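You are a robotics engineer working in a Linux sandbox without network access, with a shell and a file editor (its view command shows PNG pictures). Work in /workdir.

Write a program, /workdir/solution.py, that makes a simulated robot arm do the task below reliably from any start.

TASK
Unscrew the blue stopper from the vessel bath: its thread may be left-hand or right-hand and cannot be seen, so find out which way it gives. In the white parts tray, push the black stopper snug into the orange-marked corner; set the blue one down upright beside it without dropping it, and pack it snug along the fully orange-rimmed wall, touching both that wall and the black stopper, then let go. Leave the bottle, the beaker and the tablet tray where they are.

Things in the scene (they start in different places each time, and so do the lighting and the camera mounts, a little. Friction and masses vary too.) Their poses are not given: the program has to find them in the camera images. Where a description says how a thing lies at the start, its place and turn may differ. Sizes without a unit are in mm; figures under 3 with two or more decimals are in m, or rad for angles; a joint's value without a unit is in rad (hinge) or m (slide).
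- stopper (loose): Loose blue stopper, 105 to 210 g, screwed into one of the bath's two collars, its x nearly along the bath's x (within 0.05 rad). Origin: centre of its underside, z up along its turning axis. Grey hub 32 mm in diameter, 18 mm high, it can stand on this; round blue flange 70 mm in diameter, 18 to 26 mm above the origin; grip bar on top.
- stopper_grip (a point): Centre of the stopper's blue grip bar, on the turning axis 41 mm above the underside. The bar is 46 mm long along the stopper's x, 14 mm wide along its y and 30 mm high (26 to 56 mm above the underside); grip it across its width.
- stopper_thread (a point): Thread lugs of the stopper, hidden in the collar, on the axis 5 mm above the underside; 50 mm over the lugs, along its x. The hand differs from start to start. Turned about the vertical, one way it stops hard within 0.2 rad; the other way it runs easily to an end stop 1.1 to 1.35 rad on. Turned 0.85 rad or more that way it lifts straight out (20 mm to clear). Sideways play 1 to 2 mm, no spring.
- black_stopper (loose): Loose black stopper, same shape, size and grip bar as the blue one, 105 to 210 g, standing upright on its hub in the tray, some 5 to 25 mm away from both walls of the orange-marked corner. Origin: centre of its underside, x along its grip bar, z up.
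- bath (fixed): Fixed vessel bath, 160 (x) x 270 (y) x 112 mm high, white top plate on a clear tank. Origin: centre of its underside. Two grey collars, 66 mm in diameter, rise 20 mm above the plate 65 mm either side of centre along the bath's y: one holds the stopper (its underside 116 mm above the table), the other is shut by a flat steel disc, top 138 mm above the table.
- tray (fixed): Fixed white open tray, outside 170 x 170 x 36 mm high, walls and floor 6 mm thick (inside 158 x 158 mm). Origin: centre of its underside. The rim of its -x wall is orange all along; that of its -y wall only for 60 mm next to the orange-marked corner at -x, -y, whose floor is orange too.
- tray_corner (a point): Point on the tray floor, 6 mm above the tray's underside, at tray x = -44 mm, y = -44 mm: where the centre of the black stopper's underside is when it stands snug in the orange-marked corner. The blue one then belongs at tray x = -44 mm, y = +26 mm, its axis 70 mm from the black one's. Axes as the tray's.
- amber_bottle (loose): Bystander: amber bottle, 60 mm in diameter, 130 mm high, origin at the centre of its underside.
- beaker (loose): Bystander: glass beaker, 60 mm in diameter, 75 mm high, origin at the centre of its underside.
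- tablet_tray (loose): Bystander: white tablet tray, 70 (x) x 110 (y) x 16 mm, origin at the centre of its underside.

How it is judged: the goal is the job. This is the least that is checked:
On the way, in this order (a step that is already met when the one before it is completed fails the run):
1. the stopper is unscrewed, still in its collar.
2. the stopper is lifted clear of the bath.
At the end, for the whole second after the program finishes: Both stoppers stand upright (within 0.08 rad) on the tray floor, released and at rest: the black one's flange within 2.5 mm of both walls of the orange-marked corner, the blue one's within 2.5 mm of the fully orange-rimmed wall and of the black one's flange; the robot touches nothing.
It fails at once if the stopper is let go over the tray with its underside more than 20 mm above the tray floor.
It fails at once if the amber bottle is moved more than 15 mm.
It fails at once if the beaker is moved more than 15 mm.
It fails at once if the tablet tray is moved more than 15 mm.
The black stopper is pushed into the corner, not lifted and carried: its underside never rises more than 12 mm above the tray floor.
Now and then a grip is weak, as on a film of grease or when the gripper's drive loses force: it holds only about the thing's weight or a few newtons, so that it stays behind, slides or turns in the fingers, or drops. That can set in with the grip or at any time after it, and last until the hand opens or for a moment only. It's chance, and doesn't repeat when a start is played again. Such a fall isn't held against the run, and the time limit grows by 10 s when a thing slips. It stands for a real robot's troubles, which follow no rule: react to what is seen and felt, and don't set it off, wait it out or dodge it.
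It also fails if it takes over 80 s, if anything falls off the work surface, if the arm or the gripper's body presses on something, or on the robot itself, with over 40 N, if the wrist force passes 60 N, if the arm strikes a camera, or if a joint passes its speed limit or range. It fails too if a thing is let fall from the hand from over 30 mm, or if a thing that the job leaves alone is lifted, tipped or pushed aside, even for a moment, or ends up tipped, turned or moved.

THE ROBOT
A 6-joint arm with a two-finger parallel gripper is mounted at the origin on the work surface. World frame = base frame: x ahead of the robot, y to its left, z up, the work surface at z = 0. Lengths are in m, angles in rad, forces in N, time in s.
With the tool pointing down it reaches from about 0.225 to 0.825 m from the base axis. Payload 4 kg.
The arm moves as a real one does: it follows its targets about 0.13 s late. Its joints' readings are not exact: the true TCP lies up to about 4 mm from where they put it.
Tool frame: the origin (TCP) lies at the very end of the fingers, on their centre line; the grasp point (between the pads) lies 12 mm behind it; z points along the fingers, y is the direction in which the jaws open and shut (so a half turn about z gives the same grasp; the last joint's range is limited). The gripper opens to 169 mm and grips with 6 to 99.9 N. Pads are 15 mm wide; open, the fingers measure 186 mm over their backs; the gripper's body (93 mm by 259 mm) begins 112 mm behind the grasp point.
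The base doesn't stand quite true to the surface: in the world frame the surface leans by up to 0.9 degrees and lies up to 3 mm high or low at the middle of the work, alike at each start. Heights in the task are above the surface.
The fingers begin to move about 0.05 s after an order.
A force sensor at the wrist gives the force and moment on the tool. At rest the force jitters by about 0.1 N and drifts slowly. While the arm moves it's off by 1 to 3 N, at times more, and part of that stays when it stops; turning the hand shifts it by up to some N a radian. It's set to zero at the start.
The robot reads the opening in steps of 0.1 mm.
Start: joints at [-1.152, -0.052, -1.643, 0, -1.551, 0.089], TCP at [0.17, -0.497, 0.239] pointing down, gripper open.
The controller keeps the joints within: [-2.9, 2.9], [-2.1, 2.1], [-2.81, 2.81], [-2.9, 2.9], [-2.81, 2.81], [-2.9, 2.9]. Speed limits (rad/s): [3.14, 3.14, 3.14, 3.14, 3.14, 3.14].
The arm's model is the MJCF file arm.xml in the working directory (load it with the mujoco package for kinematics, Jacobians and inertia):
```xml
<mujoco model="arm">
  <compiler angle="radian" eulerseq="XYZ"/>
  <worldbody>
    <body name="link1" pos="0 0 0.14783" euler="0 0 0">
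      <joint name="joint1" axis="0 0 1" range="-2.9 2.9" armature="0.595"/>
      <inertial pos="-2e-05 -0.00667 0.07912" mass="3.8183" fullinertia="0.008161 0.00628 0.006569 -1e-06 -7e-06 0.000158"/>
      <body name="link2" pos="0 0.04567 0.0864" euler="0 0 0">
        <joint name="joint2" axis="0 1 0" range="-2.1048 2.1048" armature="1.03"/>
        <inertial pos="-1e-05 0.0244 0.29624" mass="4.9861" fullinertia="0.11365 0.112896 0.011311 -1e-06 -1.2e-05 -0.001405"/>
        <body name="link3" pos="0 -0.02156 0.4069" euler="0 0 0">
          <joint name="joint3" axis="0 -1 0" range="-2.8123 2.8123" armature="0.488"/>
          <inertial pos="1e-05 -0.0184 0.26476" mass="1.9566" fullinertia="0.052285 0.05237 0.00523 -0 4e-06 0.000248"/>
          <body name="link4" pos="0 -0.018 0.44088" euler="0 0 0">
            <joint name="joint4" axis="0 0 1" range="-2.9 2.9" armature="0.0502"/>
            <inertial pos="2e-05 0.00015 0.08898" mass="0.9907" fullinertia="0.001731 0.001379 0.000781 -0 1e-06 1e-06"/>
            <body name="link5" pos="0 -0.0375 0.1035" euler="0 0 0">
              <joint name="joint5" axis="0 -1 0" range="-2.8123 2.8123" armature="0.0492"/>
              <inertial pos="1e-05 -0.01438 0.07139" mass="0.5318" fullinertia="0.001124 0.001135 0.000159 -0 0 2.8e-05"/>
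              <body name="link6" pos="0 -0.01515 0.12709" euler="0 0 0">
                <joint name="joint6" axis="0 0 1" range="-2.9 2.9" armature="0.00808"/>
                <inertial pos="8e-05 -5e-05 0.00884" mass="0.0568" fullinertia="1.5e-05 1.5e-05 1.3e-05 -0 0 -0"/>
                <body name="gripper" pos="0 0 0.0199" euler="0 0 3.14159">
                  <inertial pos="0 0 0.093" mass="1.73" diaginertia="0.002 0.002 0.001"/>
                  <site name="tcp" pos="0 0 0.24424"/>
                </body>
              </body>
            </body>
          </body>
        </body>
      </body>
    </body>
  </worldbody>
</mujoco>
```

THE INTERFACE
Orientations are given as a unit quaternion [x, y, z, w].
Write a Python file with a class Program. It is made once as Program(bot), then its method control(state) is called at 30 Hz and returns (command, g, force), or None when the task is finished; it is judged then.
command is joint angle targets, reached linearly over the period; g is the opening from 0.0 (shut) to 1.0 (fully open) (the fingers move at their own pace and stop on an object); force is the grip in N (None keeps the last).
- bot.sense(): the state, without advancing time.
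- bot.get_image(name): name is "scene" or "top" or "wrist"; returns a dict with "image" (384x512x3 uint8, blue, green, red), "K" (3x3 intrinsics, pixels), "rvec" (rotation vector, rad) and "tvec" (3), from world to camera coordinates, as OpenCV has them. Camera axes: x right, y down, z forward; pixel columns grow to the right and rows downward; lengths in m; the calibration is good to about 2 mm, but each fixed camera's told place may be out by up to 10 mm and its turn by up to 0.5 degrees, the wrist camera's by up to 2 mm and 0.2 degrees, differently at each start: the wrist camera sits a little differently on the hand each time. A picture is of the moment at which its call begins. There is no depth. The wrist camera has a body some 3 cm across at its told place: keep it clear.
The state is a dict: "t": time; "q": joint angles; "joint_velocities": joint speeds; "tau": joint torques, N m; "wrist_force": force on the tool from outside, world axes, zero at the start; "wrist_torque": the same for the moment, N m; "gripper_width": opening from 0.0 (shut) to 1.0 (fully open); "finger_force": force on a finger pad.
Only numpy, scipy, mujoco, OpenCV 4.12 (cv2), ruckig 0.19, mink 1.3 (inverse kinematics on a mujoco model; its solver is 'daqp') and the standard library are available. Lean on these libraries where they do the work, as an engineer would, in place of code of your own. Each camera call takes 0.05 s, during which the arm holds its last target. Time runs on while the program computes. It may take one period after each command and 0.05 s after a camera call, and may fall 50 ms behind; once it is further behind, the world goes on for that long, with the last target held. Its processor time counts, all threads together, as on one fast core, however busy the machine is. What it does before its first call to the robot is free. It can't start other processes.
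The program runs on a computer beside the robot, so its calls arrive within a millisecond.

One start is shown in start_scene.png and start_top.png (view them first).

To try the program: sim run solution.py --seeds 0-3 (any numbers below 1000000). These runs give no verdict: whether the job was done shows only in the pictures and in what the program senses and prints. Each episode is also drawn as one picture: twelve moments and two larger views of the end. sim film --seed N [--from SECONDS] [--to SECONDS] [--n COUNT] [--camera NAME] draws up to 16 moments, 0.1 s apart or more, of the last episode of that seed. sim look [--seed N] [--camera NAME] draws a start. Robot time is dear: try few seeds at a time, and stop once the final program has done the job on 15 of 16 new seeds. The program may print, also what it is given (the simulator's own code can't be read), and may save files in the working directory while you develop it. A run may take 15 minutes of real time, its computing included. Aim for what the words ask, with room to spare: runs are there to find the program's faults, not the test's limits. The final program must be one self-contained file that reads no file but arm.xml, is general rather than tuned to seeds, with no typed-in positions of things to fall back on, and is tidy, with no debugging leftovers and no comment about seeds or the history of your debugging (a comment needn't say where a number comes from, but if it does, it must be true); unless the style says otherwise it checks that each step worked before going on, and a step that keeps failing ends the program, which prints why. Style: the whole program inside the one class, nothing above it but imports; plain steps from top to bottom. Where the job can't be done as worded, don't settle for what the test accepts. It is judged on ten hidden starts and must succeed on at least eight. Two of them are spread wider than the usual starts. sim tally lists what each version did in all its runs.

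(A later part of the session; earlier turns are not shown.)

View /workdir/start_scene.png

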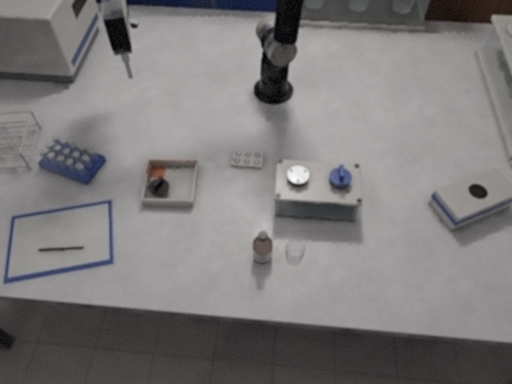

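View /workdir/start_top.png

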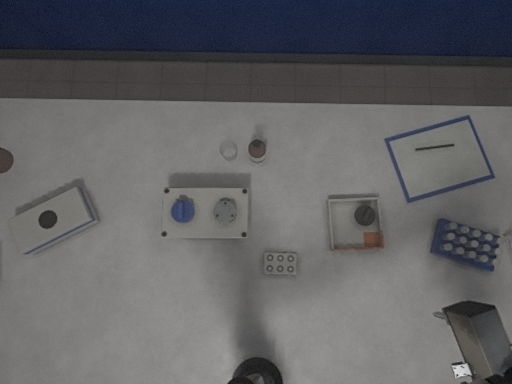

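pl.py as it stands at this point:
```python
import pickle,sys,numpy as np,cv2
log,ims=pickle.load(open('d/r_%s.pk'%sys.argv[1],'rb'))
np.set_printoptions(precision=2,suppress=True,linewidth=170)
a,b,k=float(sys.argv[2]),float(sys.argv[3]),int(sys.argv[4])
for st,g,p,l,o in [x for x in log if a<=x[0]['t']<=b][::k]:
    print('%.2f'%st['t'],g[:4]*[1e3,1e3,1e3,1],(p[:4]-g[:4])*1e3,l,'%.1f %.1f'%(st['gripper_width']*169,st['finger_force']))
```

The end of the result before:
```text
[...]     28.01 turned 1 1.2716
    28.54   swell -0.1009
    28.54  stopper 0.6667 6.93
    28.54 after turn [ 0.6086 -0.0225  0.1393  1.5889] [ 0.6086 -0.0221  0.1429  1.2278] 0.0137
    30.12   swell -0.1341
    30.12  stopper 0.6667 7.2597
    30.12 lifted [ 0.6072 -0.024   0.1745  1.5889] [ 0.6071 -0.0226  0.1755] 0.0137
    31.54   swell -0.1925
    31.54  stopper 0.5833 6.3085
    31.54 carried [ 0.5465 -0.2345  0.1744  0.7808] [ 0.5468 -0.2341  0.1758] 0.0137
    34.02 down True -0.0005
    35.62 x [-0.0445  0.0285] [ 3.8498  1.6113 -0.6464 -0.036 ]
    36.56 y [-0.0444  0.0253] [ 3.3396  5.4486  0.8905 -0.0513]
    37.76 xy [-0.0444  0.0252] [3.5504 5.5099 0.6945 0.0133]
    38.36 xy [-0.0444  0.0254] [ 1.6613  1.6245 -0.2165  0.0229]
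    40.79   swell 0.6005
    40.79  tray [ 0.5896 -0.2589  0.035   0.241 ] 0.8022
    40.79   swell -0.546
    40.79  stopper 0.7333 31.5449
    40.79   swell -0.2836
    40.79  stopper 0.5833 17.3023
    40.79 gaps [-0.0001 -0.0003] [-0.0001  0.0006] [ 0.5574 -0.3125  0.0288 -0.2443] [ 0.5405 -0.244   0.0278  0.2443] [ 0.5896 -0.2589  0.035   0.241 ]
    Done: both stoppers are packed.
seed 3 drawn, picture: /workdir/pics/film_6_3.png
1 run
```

View /workdir/pics/film_6_3.png

```bash
cd /workdir; T=4180685034; python pl.py $T 7.4 16 3; echo; python pl.py $T 22.8 30 3; echo; python pl.py $T 33.5 38.8 3
cat > im.py <<'E'
import pickle,sys,numpy as np,cv2
log,ims=pickle.load(open('d/r_%s.pk'%sys.argv[1],'rb'))
I=[]
for n,st,im in ims:
    a=im['image'].copy(); cv2.putText(a,'%.1f'%st['t'],(5,370),0,.8,(0,255,255),2); I.append(a)
if len(sys.argv)>2: I=I[int(sys.argv[2]):][:12]
while len(I)%3: I.append(0*I[0])
cv2.imwrite('m.png',np.vstack([np.hstack(I[i:i+3]) for i in range(0,len(I),3)]))
E
python im.py $T 1
```

View /workdir/m.png

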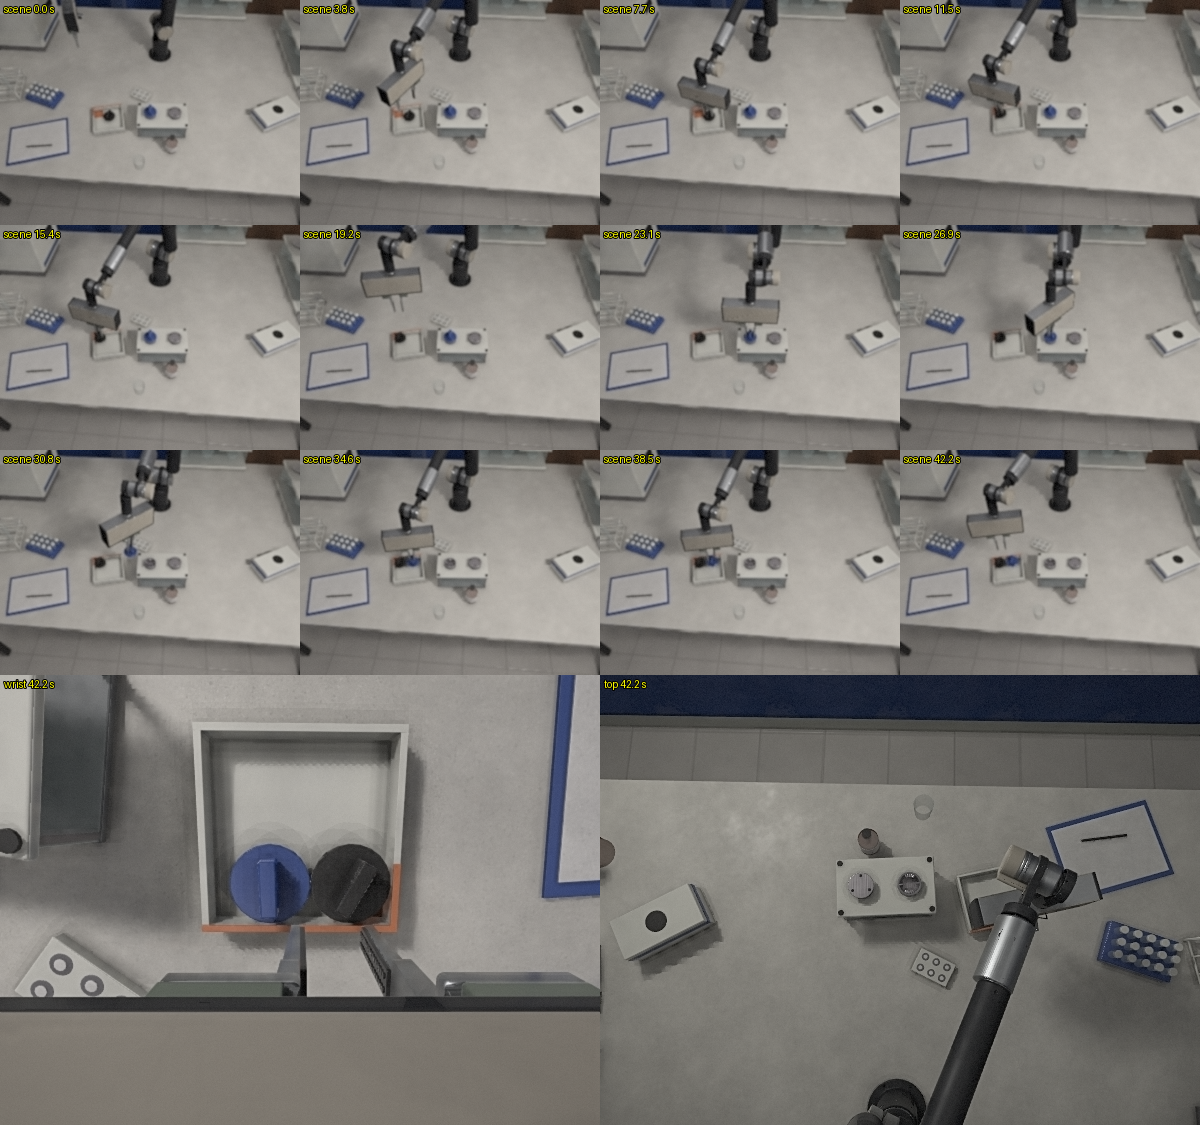

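```text
7.41 [ 575.47 -256.41   33.11   -0.26] [ 0.01  0.04  1.53 -0.11] [-0.05 -0.2  -0.9  -0.  ] 34.0 0.0
7.51 [ 575.47 -256.41   32.11   -0.26] [ 0.01  0.04  1.5  -0.12] [ 0.04 -0.58 -1.11  0.  ] 34.0 0.0
7.61 [ 575.47 -256.41   31.11   -0.26] [ 0.    0.04  1.49 -0.11] [ 0.14 -0.52 -0.51 -0.  ] 34.0 0.0
7.71 [ 575.47 -256.41   30.11   -0.26] [ 0.    0.04  1.49 -0.11] [ 0.09 -0.3  -0.23  0.01] 34.0 0.0
7.81 [ 575.47 -256.41   29.11   -0.26] [ 0.01  0.04  1.49 -0.12] [-0.2  -0.69 -0.59  0.01] 34.0 0.0
7.91 [ 575.47 -256.41   28.11   -0.26] [ 0.    0.04  1.49 -0.12] [ 0.09 -0.59 -0.57 -0.01] 34.0 0.0
8.01 [ 575.47 -256.41   27.11   -0.26] [ 0.01  0.06  1.52 -0.14] [-0.12  0.1   1.8  -0.  ] 34.0 1.7
8.11 [ 575.47 -256.41   29.74   -0.26] [ 0.16  0.05 -1.17  5.16] [-0.61  1.35  4.53  0.05] 34.0 2.6
8.21 [ 575.47 -256.41   31.58   -0.26] [ 0.15  0.03 -3.    3.35] [-1.25  0.71  3.96  0.02] 34.0 2.4
8.31 [ 575.47 -256.41   31.61   -0.26] [-0.06  0.1  -3.01 -2.96] [0.18 0.15 2.81 0.01] 34.0 1.6
8.41 [ 575.47 -256.41   31.61   -0.26] [-0.06  0.06 -2.94 -3.32] [ 0.36 -0.98  0.7  -0.01] 34.0 0.7
8.51 [ 575.47 -256.41   31.61   -0.26] [-0.82  0.34 -2.81 -2.2 ] [ 0.02 -0.66 -1.02  0.01] 34.0 0.0
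8.61 [ 575.47 -256.41   31.61   -0.26] [-1.86  0.71 -2.33 -1.49] [ 0.35 -0.37 -1.24  0.01] 34.0 0.0
8.71 [ 575.47 -256.41   31.61   -0.26] [-1.7   0.65 -1.5  -1.03] [ 0.16 -0.2  -0.77  0.02] 34.0 0.0
8.81 [ 575.47 -256.41   31.61   -0.26] [-1.2   0.45 -0.79 -0.68] [ 0.17 -0.34  0.17 -0.01] 33.0 0.0
8.91 [ 575.47 -256.41   31.61   -0.26] [-0.95  0.25 -0.37 -0.31] [ 0.02  0.52  0.38 -0.02] 14.5 1.6
9.01 [ 575.47 -256.41   31.61   -0.26] [-0.92  0.19 -0.32 -0.2 ] [ 0.08 -0.16 -0.94 -0.03] 13.7 50.0
9.11 [ 575.47 -256.41   31.61   -0.26] [-0.92  0.19 -0.32 -0.12] [-0.02  0.21 -0.88 -0.02] 13.7 50.0
9.21 [ 575.47 -256.41   31.56   -0.26] [-0.91  0.21 -0.26 -0.08] [-0.05 -0.19 -1.25 -0.  ] 13.7 50.0
9.31 [ 575.47 -256.41   31.5    -0.26] [-0.9   0.21 -0.18 -0.04] [-0.17  0.09 -1.64 -0.01] 13.7 50.0
9.41 [ 575.47 -256.41   31.43   -0.26] [-0.87  0.2  -0.09 -0.02] [ 0.04  0.3  -1.83 -0.01] 13.7 50.0
9.51 [ 575.47 -256.41   31.36   -0.26] [-0.86  0.19 -0.02 -0.01] [ 0.03  0.18 -1.65 -0.02] 13.7 50.0
9.61 [ 574.55 -259.27   31.25   -0.26] [0.06 3.04 0.11 0.25] [-0.15  0.17 -1.61 -0.03] 13.7 50.0
9.71 [ 573.64 -262.12   31.15   -0.26] [0.7  4.56 0.46 0.84] [-0.09 -0.19 -1.25 -0.  ] 13.7 50.0
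9.81 [ 572.73 -264.98   31.05   -0.26] [0.95 4.73 0.99 0.72] [ 0.16 -0.08 -1.7   0.  ] 13.7 50.0
9.91 [ 571.81 -267.84   30.96   -0.26] [1.16 4.55 1.55 0.46] [ 0.1  -0.27 -1.04 -0.02] 13.7 50.0
10.01 [ 570.9  -270.7    30.87   -0.26] [1.48 4.3  1.69 0.25] [ 0.25 -0.25 -1.38 -0.01] 13.7 50.0
10.11 [ 569.99 -273.55   30.76   -0.26] [1.43 4.22 1.28 0.12] [ 0.21  0.15 -1.82 -0.02] 13.7 50.0
10.21 [ 569.08 -276.41   30.66   -0.26] [1.35 4.21 0.81 0.05] [ 0.05 -0.27 -1.64 -0.01] 13.7 50.0
10.31 [ 568.16 -279.27   30.57   -0.26] [1.34 4.22 0.52 0.01] [-0.5   0.1  -0.43 -0.01] 13.7 50.0
10.41 [ 567.25 -282.13   30.5    -0.26] [1.53 4.2  0.56 0.1 ] [ 0.08  0.5  -0.62 -0.03] 13.7 50.0
10.51 [ 566.34 -284.98   30.48   -0.26] [1.66 4.2  0.54 0.13] [ 0.03  0.56  1.02 -0.02] 13.7 50.0
10.61 [ 565.42 -287.84   30.48   -0.26] [1.76 4.2  0.51 0.13] [ 0.55  0.48  0.91 -0.01] 13.7 50.0
10.71 [ 564.51 -290.7    30.48   -0.26] [1.85 4.18 0.47 0.18] [ 0.71  0.54  1.49 -0.01] 13.7 50.0
10.81 [ 563.6  -293.56   30.51   -0.26] [1.92 4.15 0.41 0.2 ] [ 0.26  0.95  1.94 -0.02] 13.7 50.0
10.91 [ 562.68 -296.42   30.56   -0.26] [1.99 4.1  0.32 0.19] [ 0.43  0.93  2.68 -0.02] 13.7 50.0
11.01 [ 561.77 -299.27   30.61   -0.26] [2.06 4.05 0.24 0.17] [ 1.04  1.13  2.24 -0.02] 13.7 50.0
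11.11 [ 560.86 -302.13   30.66   -0.26] [2.04 4.02 0.16 0.13] [ 0.58  0.86  2.45 -0.03] 13.7 50.0
11.21 [ 559.95 -304.99   30.71   -0.26] [1.81 4.09 0.08 0.1 ] [ 0.89  1.    2.62 -0.02] 13.7 50.0
11.31 [ 559.03 -307.85   30.76   -0.26] [1.62 4.16 0.01 0.08] [ 0.74  0.94  1.87 -0.02] 13.7 50.0
11.41 [ 558.43 -309.74   30.81   -0.26] [ 1.16  3.23 -0.07  0.06] [ 0.52  1.15  2.18 -0.03] 13.7 50.0
11.51 [ 558.44 -309.7    30.84   -0.26] [ 0.26  0.74 -0.11 -0.24] [ 0.26  0.59  1.8  -0.02] 13.7 50.0
11.61 [ 558.44 -309.68   30.88   -0.26] [-0.05 -0.03 -0.16 -0.24] [ 0.43  0.84  1.86 -0.01] 13.7 50.0
11.71 [ 558.46 -309.64   30.9    -0.26] [-0.09 -0.12 -0.18 -0.08] [ 0.33  1.11  1.63 -0.02] 13.7 50.0
11.81 [ 558.31 -309.66   30.91   -0.26] [ 0.05 -0.1  -0.18 -0.06] [ 0.41  0.84  1.03 -0.01] 13.7 50.0
11.91 [ 557.82 -309.77   30.92   -0.26] [ 0.54  0.01 -0.19 -0.07] [ 0.6   0.67  1.01 -0.03] 13.7 50.0
12.01 [ 557.34 -309.89   30.92   -0.26] [ 0.98  0.04 -0.2   0.18] [ 0.44  0.56  1.16 -0.02] 13.7 50.0
12.11 [ 556.85 -310.     30.93   -0.26] [ 1.33 -0.08 -0.2   0.19] [ 0.51  0.72  1.43 -0.01] 13.7 50.0
12.21 [ 556.36 -310.12   30.94   -0.26] [ 1.64 -0.26 -0.21  0.15] [ 0.26  0.7   0.95 -0.03] 13.7 50.0
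12.31 [ 555.88 -310.24   30.94   -0.26] [ 1.89 -0.41 -0.21  0.07] [ 0.79  0.45  0.99 -0.04] 13.7 50.0
12.41 [ 555.39 -310.35   30.94   -0.26] [ 2.12 -0.54 -0.2   0.04] [ 0.73 -0.01  0.96 -0.02] 13.7 50.0
12.51 [ 554.9  -310.47   30.91   -0.26] [ 1.77 -0.49 -0.16 -0.05] [ 0.03  0.06  0.13 -0.03] 13.7 50.0
12.61 [ 554.42 -310.58   30.86   -0.26] [ 1.52 -0.29 -0.08  0.51] [ 2.35  0.61 -0.95 -0.02] 13.8 27.4
12.71 [ 553.93 -310.7    30.79   -0.26] [1.56 0.04 0.06 4.04] [ 2.42  0.35 -0.65 -0.01] 13.8 27.2
12.81 [ 553.44 -310.81   30.74   -0.26] [1.58 0.27 0.16 4.51] [2.65 0.77 0.21 0.  ] 13.8 27.2
12.91 [ 552.96 -310.93   30.71   -0.26] [1.55 0.42 0.24 3.01] [ 3.25  1.38 -0.01 -0.02] 13.8 27.2
13.01 [ 552.47 -311.04   30.67   -0.26] [ 1.46  0.49  0.29 -2.86] [ 3.16  1.34  0.41 -0.03] 13.8 27.2
13.11 [ 551.98 -311.16   30.66   -0.26] [ 1.36  0.64  0.25 -2.97] [ 3.16  1.97  0.83 -0.03] 13.8 27.2
13.21 [ 551.5  -311.27   30.66   -0.26] [ 1.25  0.69  0.21 -1.89] [ 3.13  2.5   1.31 -0.03] 13.8 27.2
13.31 [ 551.01 -311.39   30.67   -0.26] [ 1.08  0.66  0.14 -1.3 ] [ 2.97  2.39  1.22 -0.03] 13.8 27.2
13.41 [ 551.83 -311.54   30.68   -0.26] [-0.37  0.72  0.07 -0.94] [ 3.28  2.84  1.09 -0.02] 13.8 27.2
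13.51 [ 551.95 -312.02   30.69   -0.26] [-0.57  1.23  0.05 -0.65] [ 3.35  2.95  1.3  -0.02] 13.8 27.2
13.61 [ 552.06 -312.51   30.69   -0.26] [-0.78  1.69  0.04 -0.32] [ 3.74  4.11  0.84 -0.02] 13.8 27.2
13.71 [ 552.18 -313.     30.7    -0.26] [-1.09  2.2   0.02 -0.07] [ 4.    4.65  1.18 -0.03] 13.8 27.2
13.81 [ 551.63 -310.61   30.73   -0.26] [-0.68 -0.17 -0.04  0.04] [ 3.46  5.19  1.99 -0.03] 13.8 27.2
13.91 [ 551.64 -310.62   30.74   -0.26] [-0.69 -0.13 -0.06 -0.35] [ 3.07  4.13  1.26 -0.03] 13.8 27.2
14.01 [ 551.63 -310.65   30.75   -0.26] [-0.68 -0.1  -0.07 -1.1 ] [ 2.93  3.94  1.35 -0.01] 13.8 27.2
14.11 [ 551.63 -310.69   30.76   -0.26] [-0.68 -0.06 -0.08 -1.06] [ 3.    4.09  1.16 -0.  ] 13.8 27.2
14.21 [ 551.62 -310.75   30.77   -0.26] [-0.65  0.02 -0.09 -1.03] [ 2.42  3.05  1.23 -0.02] 13.8 27.2
14.31 [ 551.6  -310.81   30.76   -0.26] [-0.63  0.09 -0.08 -0.89] [ 2.52  3.25  0.59 -0.01] 13.8 27.2
14.41 [ 551.58 -310.87   30.74   -0.26] [-0.61  0.15 -0.05 -0.64] [ 2.43  2.99  0.14 -0.02] 13.8 27.2
14.51 [ 551.55 -310.94   30.71   -0.26] [-0.56  0.22 -0.01 -0.59] [ 1.86  3.45  0.22 -0.02] 13.8 27.2
14.61 [ 551.5  -311.     30.69   -0.26] [-0.51  0.28 -0.01 -0.41] [1.87 3.48 0.77 0.  ] 13.8 27.2
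14.71 [ 551.44 -311.06   30.68   -0.26] [-0.45  0.34  0.   -0.42] [1.6  3.38 0.65 0.  ] 13.8 27.2
14.81 [ 551.39 -311.12   30.68   -0.26] [-0.4   0.39  0.   -0.42] [ 1.59  3.27  1.05 -0.01] 13.8 27.2
14.91 [ 551.33 -311.17   30.68   -0.26] [-0.34  0.45  0.   -0.41] [ 1.69  3.57  1.19 -0.  ] 13.8 27.2
15.01 [ 551.33 -311.15   30.68   -0.26] [-0.34  0.42 -0.01 -0.36] [ 1.62  3.34  1.16 -0.  ] 13.8 27.2
15.11 [ 551.35 -311.08   30.71   -0.26] [-0.37  0.35 -0.03 -0.37] [ 1.73  3.75  1.6  -0.  ] 13.8 27.2
15.21 [ 551.36 -311.     30.75   -0.26] [-0.36  0.27 -0.09 -0.46] [ 1.22  3.96  2.2  -0.02] 13.8 27.2
15.31 [ 551.36 -310.91   30.81   -0.26] [-0.34  0.17 -0.18 -0.4 ] [ 1.06  4.12  2.48 -0.02] 13.8 27.2
15.41 [ 551.36 -310.82   30.88   -0.26] [-0.32  0.07 -0.27 -0.35] [ 0.97  3.93  2.57 -0.01] 13.8 27.2
15.51 [ 551.35 -310.73   30.92   -0.26] [-0.32 -0.01 -0.31 -0.35] [ 1.18  4.02  1.96 -0.  ] 13.8 27.2
15.61 [ 551.36 -310.7    30.93   -0.26] [-0.32 -0.04 -0.31 -0.33] [ 0.97  4.14  1.55 -0.02] 13.8 27.2
15.71 [ 551.36 -310.7    30.93   -0.26] [-0.94 -2.05 -0.18  0.27] [ 0.92 -0.73  0.27 -0.  ] 25.7 0.0
15.81 [ 551.36 -310.7    30.93   -0.26] [-1.22 -2.57 -0.18 -0.31] [ 0.67 -0.47  0.29 -0.05] 32.9 0.0
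15.91 [ 551.36 -310.7    30.93   -0.26] [-0.93 -2.1  -0.13  0.55] [ 0.68 -0.39  0.15 -0.02] 33.9 0.0

22.81 [607.43 -22.07 142.86   0.02] [-0.01 -0.05  1.48  0.02] [-0.1   0.45  0.02  0.  ] 34.0 0.0
22.91 [607.43 -22.07 141.86   0.02] [-0.   -0.05  1.5   0.03] [ 0.19  0.43  0.11 -0.  ] 34.0 0.0
23.01 [607.43 -22.07 140.86   0.02] [ 0.   -0.05  1.5   0.02] [ 0.5  -0.17  0.11 -0.01] 34.0 0.0
23.11 [607.43 -22.07 139.86   0.02] [ 0.   -0.05  1.51  0.02] [-0.15  0.21  0.08 -0.03] 34.0 0.0
23.21 [607.43 -22.07 140.74   0.02] [ 0.05  0.   -0.05  1.17] [-0.58  0.71  3.35  0.  ] 34.0 1.3
23.31 [607.43 -22.07 142.68   0.02] [ 0.15  0.08 -2.05  5.44] [-0.76  1.    4.64  0.03] 34.0 2.3
23.41 [607.43 -22.07 143.69   0.02] [ 0.04  0.07 -3.06  3.47] [0.11 0.75 4.18 0.  ] 34.0 2.1
23.51 [607.43 -22.07 143.69   0.02] [-0.08  0.   -2.95 -2.52] [ 0.05 -0.3   0.68  0.  ] 34.0 0.4
23.61 [607.43 -22.07 143.69   0.02] [-0.36  0.02 -2.64 -2.02] [ 0.28 -0.07 -0.16 -0.01] 34.0 0.0
23.71 [607.43 -22.07 143.69   0.02] [-0.79  0.   -2.05 -1.26] [-0.17  0.19  0.02 -0.  ] 34.0 0.0
23.81 [607.43 -22.07 143.69   0.02] [-0.77  0.02 -1.56 -0.74] [-0.4   0.56  0.21  0.01] 34.0 0.0
23.91 [607.43 -22.07 143.69   0.02] [-0.48  0.02 -1.24 -0.43] [ 0.17 -0.03 -0.08 -0.02] 34.0 0.0
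24.01 [607.43 -22.07 143.69   0.02] [-0.32  0.03 -1.   -0.18] [ 0.28 -0.06  0.04 -0.01] 28.6 0.0
24.11 [607.43 -22.07 143.69   0.02] [-0.26  0.05 -0.66  0.17] [ 0.25  0.13 -1.41 -0.03] 13.7 49.7
24.21 [607.43 -22.07 143.69   0.02] [-0.29  0.04 -0.65  0.18] [ 0.21  0.05 -2.15 -0.01] 13.7 49.7
24.31 [607.43 -22.07 143.66   0.02] [-0.27  0.04 -0.49  0.17] [ 0.01 -0.19 -2.37 -0.02] 13.7 49.7
24.41 [607.44 -22.07 143.57   0.02] [-0.26  0.04 -0.25  0.18] [ 0.19  0.2  -2.1  -0.02] 13.7 49.7
24.51 [607.44 -22.07 143.49   0.02] [-0.27  0.04 -0.07  0.17] [ 0.24 -0.1  -1.96 -0.02] 13.7 49.7
24.61 [607.45 -22.06 143.4    0.02] [-0.31  0.03  0.06  0.18] [ 0.1   0.13 -2.18 -0.03] 13.7 49.7
24.71 [607.46 -22.07 143.31   0.03] [ -0.37   0.04   0.15 -13.16] [ 0.21 -0.07 -2.11  0.01] 13.7 49.7
24.81 [607.47 -22.08 143.23   0.07] [ -0.42   0.05   0.24 -46.21] [ 0.2  -0.14 -2.42 -0.01] 13.7 49.7
24.91 [607.48 -22.08 143.13   0.11] [ -0.45   0.05   0.33 -57.23] [ 0.25 -0.24 -2.3  -0.01] 13.7 49.7
25.01 [607.49 -22.08 143.05   0.15] [ -0.46   0.05   0.42 -60.11] [ 0.28  0.09 -1.68 -0.  ] 13.7 49.7
25.11 [607.51 -22.07 142.96   0.19] [ -0.49   0.04   0.51 -60.8 ] [ 0.33  0.27 -2.26  0.01] 13.7 49.7
25.21 [607.52 -22.08 142.87   0.23] [ -0.5    0.05   0.59 -60.97] [ 0.26 -0.35 -2.12 -0.01] 13.7 49.7
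25.31 [607.54 -22.09 142.78   0.27] [ -0.52   0.06   0.68 -61.  ] [ 0.17 -0.85 -1.99 -0.04] 13.7 49.7
25.41 [607.55 -22.1  142.69   0.31] [ -0.53   0.07   0.77 -60.99] [ 0.2   0.2  -2.12 -0.02] 13.7 49.7
25.51 [607.56 -22.12 142.61   0.35] [ -0.54   0.08   0.85 -60.98] [-0.08 -0.54 -2.1  -0.  ] 13.7 49.7
25.61 [607.57 -22.13 142.52   0.39] [ -0.55   0.09   0.94 -60.96] [ 0.1  -0.44 -2.26 -0.03] 13.7 49.7
25.71 [607.58 -22.15 142.44   0.43] [ -0.56   0.11   1.02 -60.94] [ 0.11 -0.65 -2.03 -0.02] 13.7 49.7
25.81 [607.59 -22.14 142.36   0.47] [ -0.53   0.11   1.11 -60.92] [ 0.73  0.18 -2.06 -0.03] 13.7 49.7
25.91 [607.6  -22.16 142.28   0.51] [ -0.48   0.13   1.19 -60.9 ] [ 0.25 -0.63 -1.89 -0.01] 13.7 49.7
26.01 [607.61 -22.18 142.16   0.55] [ -0.44   0.15   1.31 -60.88] [ 0.05  0.04 -3.02 -0.  ] 13.7 49.7
26.11 [607.61 -22.18 142.06   0.59] [ -0.4    0.15   1.41 -60.85] [-0.05  0.5  -2.22  0.  ] 13.7 49.7
26.21 [607.63 -22.19 141.97   0.63] [ -0.4    0.16   1.49 -60.84] [ 0.24 -0.39 -2.45 -0.03] 13.7 49.7
26.31 [607.64 -22.19 141.88   0.67] [ -0.34   0.17   1.59 -60.83] [ 0.65 -0.5  -2.55 -0.02] 13.7 49.7
26.41 [607.66 -22.22 141.79   0.71] [ -0.3    0.2    1.68 -60.82] [ 0.65 -0.5  -1.94 -0.01] 13.7 49.7
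26.51 [607.67 -22.22 141.7    0.75] [ -0.25   0.2    1.77 -60.79] [ 0.1  -0.25 -2.49 -0.  ] 13.7 49.7
26.61 [607.67 -22.24 141.61   0.79] [ -0.19   0.22   1.85 -60.77] [ 0.26 -0.75 -2.09 -0.02] 13.7 49.7
26.71 [607.68 -22.26 141.52   0.83] [ -0.13   0.24   1.94 -60.75] [ 0.22 -0.52 -1.95 -0.03] 13.7 49.7
26.81 [607.69 -22.28 141.43   0.87] [ -0.09   0.27   2.03 -60.72] [ 0.7  -0.67 -2.06 -0.02] 13.7 49.7
26.91 [607.7  -22.3  141.35   0.91] [ -0.03   0.29   2.12 -60.69] [ 0.41 -0.46 -2.   -0.01] 13.7 49.7
27.01 [607.71 -22.31 141.25   0.95] [  0.01   0.31   2.21 -60.65] [ 0.13 -0.33 -2.28 -0.01] 13.7 49.7
27.11 [607.72 -22.34 141.16   0.99] [  0.07   0.33   2.31 -60.63] [ 0.43 -0.48 -2.67 -0.02] 13.7 49.7
27.21 [607.73 -22.37 141.05   1.03] [  0.13   0.36   2.41 -60.59] [ 0.02 -0.38 -2.64 -0.03] 13.7 49.7
27.31 [607.71 -22.37 140.96   1.07] [  0.21   0.37   2.51 -60.55] [-0.28 -0.35 -2.49 -0.01] 13.7 49.7
27.41 [607.71 -22.39 140.87   1.11] [  0.29   0.39   2.6  -60.52] [-0.05 -0.24 -2.51 -0.01] 13.7 49.7
27.51 [607.71 -22.4  140.77   1.15] [  0.35   0.41   2.7  -60.5 ] [-0.   -0.24 -2.27 -0.03] 13.7 49.7
27.61 [607.73 -22.42 140.65   1.19] [  0.4    0.43   2.81 -60.48] [ 1.03 -0.71 -2.42 -0.03] 13.7 49.7
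27.71 [607.74 -22.46 140.56   1.23] [  0.47   0.47   2.91 -60.45] [ 0.49 -1.13 -2.28 -0.02] 13.7 49.7
27.81 [607.74 -22.49 140.47   1.27] [  0.53   0.51   2.99 -60.4 ] [ 0.   -1.1  -2.22 -0.02] 13.7 49.7
27.91 [607.74 -22.52 140.38   1.31] [  0.56   0.54   3.08 -60.39] [-0.12 -0.2  -1.98 -0.  ] 13.7 49.7
28.01 [607.66 -22.54 140.29   1.27] [ 0.51  0.59  3.13 16.67] [-2.66 -0.4  -2.49 -0.28] 13.7 49.7
28.11 [607.55 -22.55 140.23   1.22] [ 0.61  0.62  3.16 72.01] [-2.14 -0.49 -0.8  -0.21] 13.7 49.7
28.21 [607.53 -22.56 140.14   1.22] [ 0.77  0.66  3.08 30.71] [-0.39 -0.7  -2.25 -0.  ] 13.7 49.7
28.31 [607.53 -22.58 140.08   1.22] [1.01 0.65 2.98 9.32] [-0.28 -0.19 -0.28 -0.01] 13.7 49.7
28.41 [607.5  -22.59 140.2    1.22] [1.08 0.55 2.78 8.12] [-0.82  0.32  4.37  0.01] 13.7 49.7
28.51 [607.47 -22.56 140.44   1.22] [1.1  0.46 2.5  5.56] [-0.87  0.84  6.32  0.04] 13.7 49.7
28.66 [607.44 -22.55 143.44   1.22] [ 1.13  0.44 -0.5   5.14] [-0.88  0.5   6.21  0.  ] 13.7 49.7
28.76 [607.42 -22.52 146.44   1.22] [ 1.09  0.41 -3.48  4.96] [ 0.39  0.71  4.96 -0.01] 13.7 49.7
28.86 [607.45 -22.51 149.44   1.22] [ 0.84  0.33 -6.25  2.24] [ 1.35 -0.57 -3.05 -0.02] 13.7 49.7
28.96 [607.47 -22.54 152.44   1.22] [-0.28  0.14 -7.23 -1.62] [ 0.7  -1.   -2.68 -0.03] 13.7 49.7
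29.06 [607.49 -22.56 155.44   1.22] [-0.31  0.06 -6.57 -2.5 ] [ 0.38 -0.42 -2.6  -0.02] 13.7 49.7
29.16 [607.49 -22.58 158.44   1.22] [-0.19  0.04 -5.77 -1.68] [ 0.32 -0.18 -2.72 -0.  ] 13.7 49.7
29.26 [607.49 -22.6  161.44   1.22] [-0.07  0.04 -5.2  -1.12] [-0.02 -0.57 -1.95  0.  ] 13.7 49.7
29.36 [607.49 -22.62 164.44   1.22] [-0.03  0.05 -4.86 -0.75] [ 0.35 -0.62 -1.8  -0.  ] 13.7 49.7
29.46 [607.49 -22.62 165.78   1.22] [-0.08  0.04 -3.07 -0.49] [ 0.19 -0.22 -1.67 -0.02] 13.7 49.7
29.56 [607.49 -22.62 172.08   1.22] [-0.21  0.03 -7.27 -0.33] [ 0.54 -0.5  -2.83 -0.03] 13.7 49.7
29.66 [607.49 -22.62 177.69   1.22] [-0.5   0.02 -8.8  -0.22] [ 0.16 -0.49 -3.09 -0.02] 13.7 49.7
29.76 [607.49 -22.62 178.44   1.22] [-0.58  0.01 -3.47 -0.15] [ 0.38 -0.19 -1.56  0.01] 13.7 49.7
29.86 [607.49 -22.62 178.44   1.22] [-0.39  0.02 -0.35 -0.1 ] [ 0.27 -0.48 -1.62 -0.  ] 13.7 49.7
29.96 [607.49 -22.62 178.44   1.22] [-0.36  0.03  0.04 -0.08] [ 0.16 -0.57 -1.96 -0.01] 13.7 49.7

33.52 [ 546.45 -234.58   33.34    0.24] [-0.    0.05  1.17 -0.27] [ 0.15 -0.27 -0.22  0.01] 13.7 49.7
33.62 [ 546.45 -234.58   32.54    0.24] [ 0.    0.05  1.18 -0.26] [-0.15 -0.08 -0.69 -0.01] 13.7 49.7
33.73 [ 546.45 -234.58   31.74    0.24] [ 0.    0.04  1.18 -0.27] [ 0.02  0.25 -0.57 -0.  ] 13.7 49.7
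33.83 [ 546.45 -234.58   30.94    0.24] [ 0.01  0.04  1.19 -0.27] [ 0.16  0.2  -0.36  0.01] 13.7 49.7
33.92 [ 546.45 -234.58   30.14    0.24] [ 0.01  0.04  1.19 -0.21] [-0.05  0.01 -0.52 -0.  ] 13.7 49.7
34.02 [ 545.92 -235.43   31.11    0.24] [ 0.63  0.84 -0.04  2.11] [-1.3   0.19  4.36  0.  ] 13.7 49.7
34.12 [ 544.34 -237.97   31.26    0.24] [ 2.27  3.14 -0.21  5.04] [0.22 1.56 4.5  0.02] 13.7 49.7
34.23 [ 542.75 -240.51   31.44    0.24] [ 3.15  3.92 -0.44 -2.37] [1.06 2.17 6.66 0.01] 13.7 49.7
34.33 [ 542.25 -241.31   31.65    0.24] [ 2.52  2.2  -0.67 -1.57] [ 1.21  1.83  6.22 -0.  ] 13.7 49.7
34.42 [ 542.26 -241.26   31.86    0.24] [ 1.56  0.3  -0.88 -1.4 ] [ 0.09  1.5   5.74 -0.01] 13.7 49.7
34.52 [ 542.28 -241.2    32.      0.24] [ 1.25 -0.28 -1.01 -1.06] [0.82 1.54 4.18 0.  ] 13.7 49.7
34.62 [ 542.31 -241.17   32.07    0.24] [ 0.91 -0.41 -1.04 -0.89] [0.87 0.03 2.01 0.  ] 13.7 49.7
34.73 [ 542.   -241.25   32.09    0.24] [ 0.49 -0.18 -1.05 -0.85] [ 0.46 -0.2   1.07 -0.01] 13.7 49.7
34.83 [ 541.51 -241.37   32.07    0.24] [ 0.33  0.09 -1.01 -0.67] [ 0.51  0.38  0.46 -0.02] 13.7 49.7
34.92 [ 541.03 -241.49   32.02    0.24] [ 0.12  0.27 -0.93 -0.5 ] [ 0.14  0.05 -0.49 -0.01] 13.7 49.7
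35.02 [ 540.54 -241.61   31.96    0.24] [-0.32  0.5  -0.66 -0.36] [ 0.06 -0.06 -0.73 -0.01] 13.7 49.7
35.12 [ 540.06 -241.73   31.92    0.24] [-0.46  0.63 -0.37 -0.03] [ 0.02 -0.    0.03 -0.  ] 13.7 49.7
35.23 [ 539.57 -241.85   31.87    0.24] [ 0.03  0.49 -0.15 -0.15] [ 0.14 -0.1  -0.08 -0.01] 13.7 49.7
35.33 [ 539.09 -241.96   31.82    0.24] [ 0.56  0.33 -0.03 -0.13] [-0.14 -0.13 -0.15  0.  ] 13.7 49.7
35.42 [ 538.6  -242.08   31.77    0.24] [ 1.03  0.29  0.1  -0.02] [ 0.99  0.66 -0.21 -0.  ] 13.7 49.7
35.52 [ 538.11 -242.2    31.71    0.24] [1.48 0.33 0.25 0.21] [ 2.15  1.12 -0.78 -0.01] 13.7 49.7
35.62 [ 539.56 -242.02   31.65    0.24] [-0.03  0.11  0.38  0.47] [ 3.85  1.61 -0.65 -0.04] 13.7 49.7
35.73 [ 539.68 -242.5    31.59    0.24] [-0.16  0.58  0.47  0.58] [ 4.55  1.9  -0.21 -0.03] 13.7 49.7
35.83 [ 539.8  -242.99   31.56    0.24] [-0.26  1.07  0.45  0.59] [ 4.74  2.1   0.7  -0.01] 13.7 49.7
35.92 [ 539.92 -243.48   31.53    0.24] [-0.25  1.17  0.29  0.11] [ 3.32  1.94  0.31 -0.01] 13.7 49.7
36.02 [ 540.04 -243.96   31.48    0.24] [-0.24  1.09  0.19 -0.01] [ 3.43  1.96 -0.3  -0.04] 13.7 49.7
36.12 [ 540.16 -244.45   31.45    0.24] [-0.21  0.99  0.11 -0.1 ] [ 3.33  1.95 -0.02 -0.03] 13.7 49.7
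36.23 [ 540.28 -244.93   31.39    0.24] [-0.19  0.92  0.05 -0.17] [ 2.88  1.93 -0.33 -0.02] 13.7 49.7
36.33 [ 540.39 -245.42   31.35    0.24] [-0.18  0.88  0.   -0.2 ] [ 2.97  2.12 -0.22 -0.02] 13.7 49.7
36.42 [ 540.51 -245.9    31.31    0.24] [-0.21  0.97 -0.03 -0.13] [ 2.95  2.73  0.31 -0.01] 13.7 49.7
36.52 [ 540.63 -246.39   31.3     0.24] [-0.31  1.35 -0.06  0.27] [ 3.09  4.87  0.68 -0.02] 13.7 49.7
36.62 [ 540.32 -245.03   31.29    0.24] [ 0.01 -0.05 -0.08  0.63] [ 2.94  5.77  0.67 -0.04] 13.7 49.7
36.73 [ 540.32 -245.     31.28    0.24] [ 0.   -0.09 -0.07  0.62] [ 3.12  5.66  0.7  -0.01] 13.7 49.7
36.83 [ 540.33 -244.97   31.27    0.24] [-0.01 -0.12 -0.06  0.34] [ 3.26  5.5   0.81 -0.02] 13.7 49.7
36.92 [ 540.35 -244.94   31.27    0.24] [-0.02 -0.15 -0.05  0.23] [ 3.11  5.68  0.81 -0.01] 13.7 49.7
37.02 [ 540.36 -244.92   31.26    0.24] [-0.03 -0.17 -0.05  0.16] [ 2.94  5.68  0.82 -0.01] 13.7 49.7
37.12 [ 540.37 -244.89   31.25    0.24] [-0.05 -0.2  -0.04  0.12] [ 3.31  5.64  0.88 -0.02] 13.7 49.7
37.23 [ 540.39 -244.85   31.24    0.24] [-0.06 -0.24 -0.03  0.07] [ 3.19  5.67  0.58 -0.03] 13.7 49.7
37.33 [ 540.4  -244.83   31.24    0.24] [-0.08 -0.26 -0.03  0.02] [ 3.18  5.42  0.91 -0.  ] 13.7 49.7
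37.42 [ 540.43 -244.8    31.23    0.24] [-0.1  -0.29 -0.02 -0.04] [ 3.29  5.33  0.87 -0.03] 13.7 49.7
37.52 [ 540.45 -244.77   31.23    0.24] [-0.12 -0.32 -0.02 -0.08] [3.48 5.63 0.86 0.03] 13.7 49.7
37.62 [ 540.47 -244.74   31.22    0.24] [-0.14 -0.35 -0.01 -0.13] [ 3.36  5.53  0.68 -0.  ] 13.7 49.7
37.73 [ 540.48 -244.72   31.21    0.24] [-0.15 -0.38 -0.   -0.18] [3.11 5.58 0.81 0.  ] 13.7 49.7
37.83 [ 540.57 -244.57   31.2     0.24] [-0.25 -0.53  0.   -0.24] [3.43 5.72 0.78 0.01] 13.7 49.7
37.92 [ 540.66 -244.42   31.19    0.24] [-0.33 -0.66  0.02 -0.36] [3.34 5.18 0.72 0.01] 13.7 49.7
38.02 [ 540.74 -244.31   31.18    0.24] [-0.41 -0.76  0.03 -0.5 ] [2.85 4.47 0.68 0.01] 13.7 49.7
38.12 [ 540.81 -244.21   31.15    0.24] [-0.47 -0.84  0.05 -0.58] [3.02 4.14 0.32 0.01] 13.7 49.7
38.23 [ 540.87 -244.15   31.13    0.24] [-0.52 -0.88  0.07 -0.22] [2.47 2.98 0.3  0.01] 13.7 49.7
38.33 [ 540.91 -244.14   31.08    0.24] [-0.54 -0.82  0.11  1.05] [ 1.79  1.64 -0.56 -0.01] 13.7 49.7
38.42 [ 540.91 -244.14   31.08    0.24] [-0.59 -0.83  0.13  0.5 ] [ 0.47  1.3   0.81 -0.01] 14.7 0.0
38.52 [ 540.91 -244.14   31.08    0.24] [-1.45 -1.44  0.28 -1.69] [-0.11 -0.69  2.18  0.01] 29.8 0.0
38.62 [ 540.91 -244.14   31.08    0.24] [-1.84 -0.88  0.25 -1.03] [-0.64  0.19  1.74  0.  ] 33.5 0.0
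38.73 [ 540.91 -244.14   31.08    0.24] [-1.06 -0.9   0.24 -0.62] [ 0.17 -0.06  1.14 -0.01] 33.9 0.0
```

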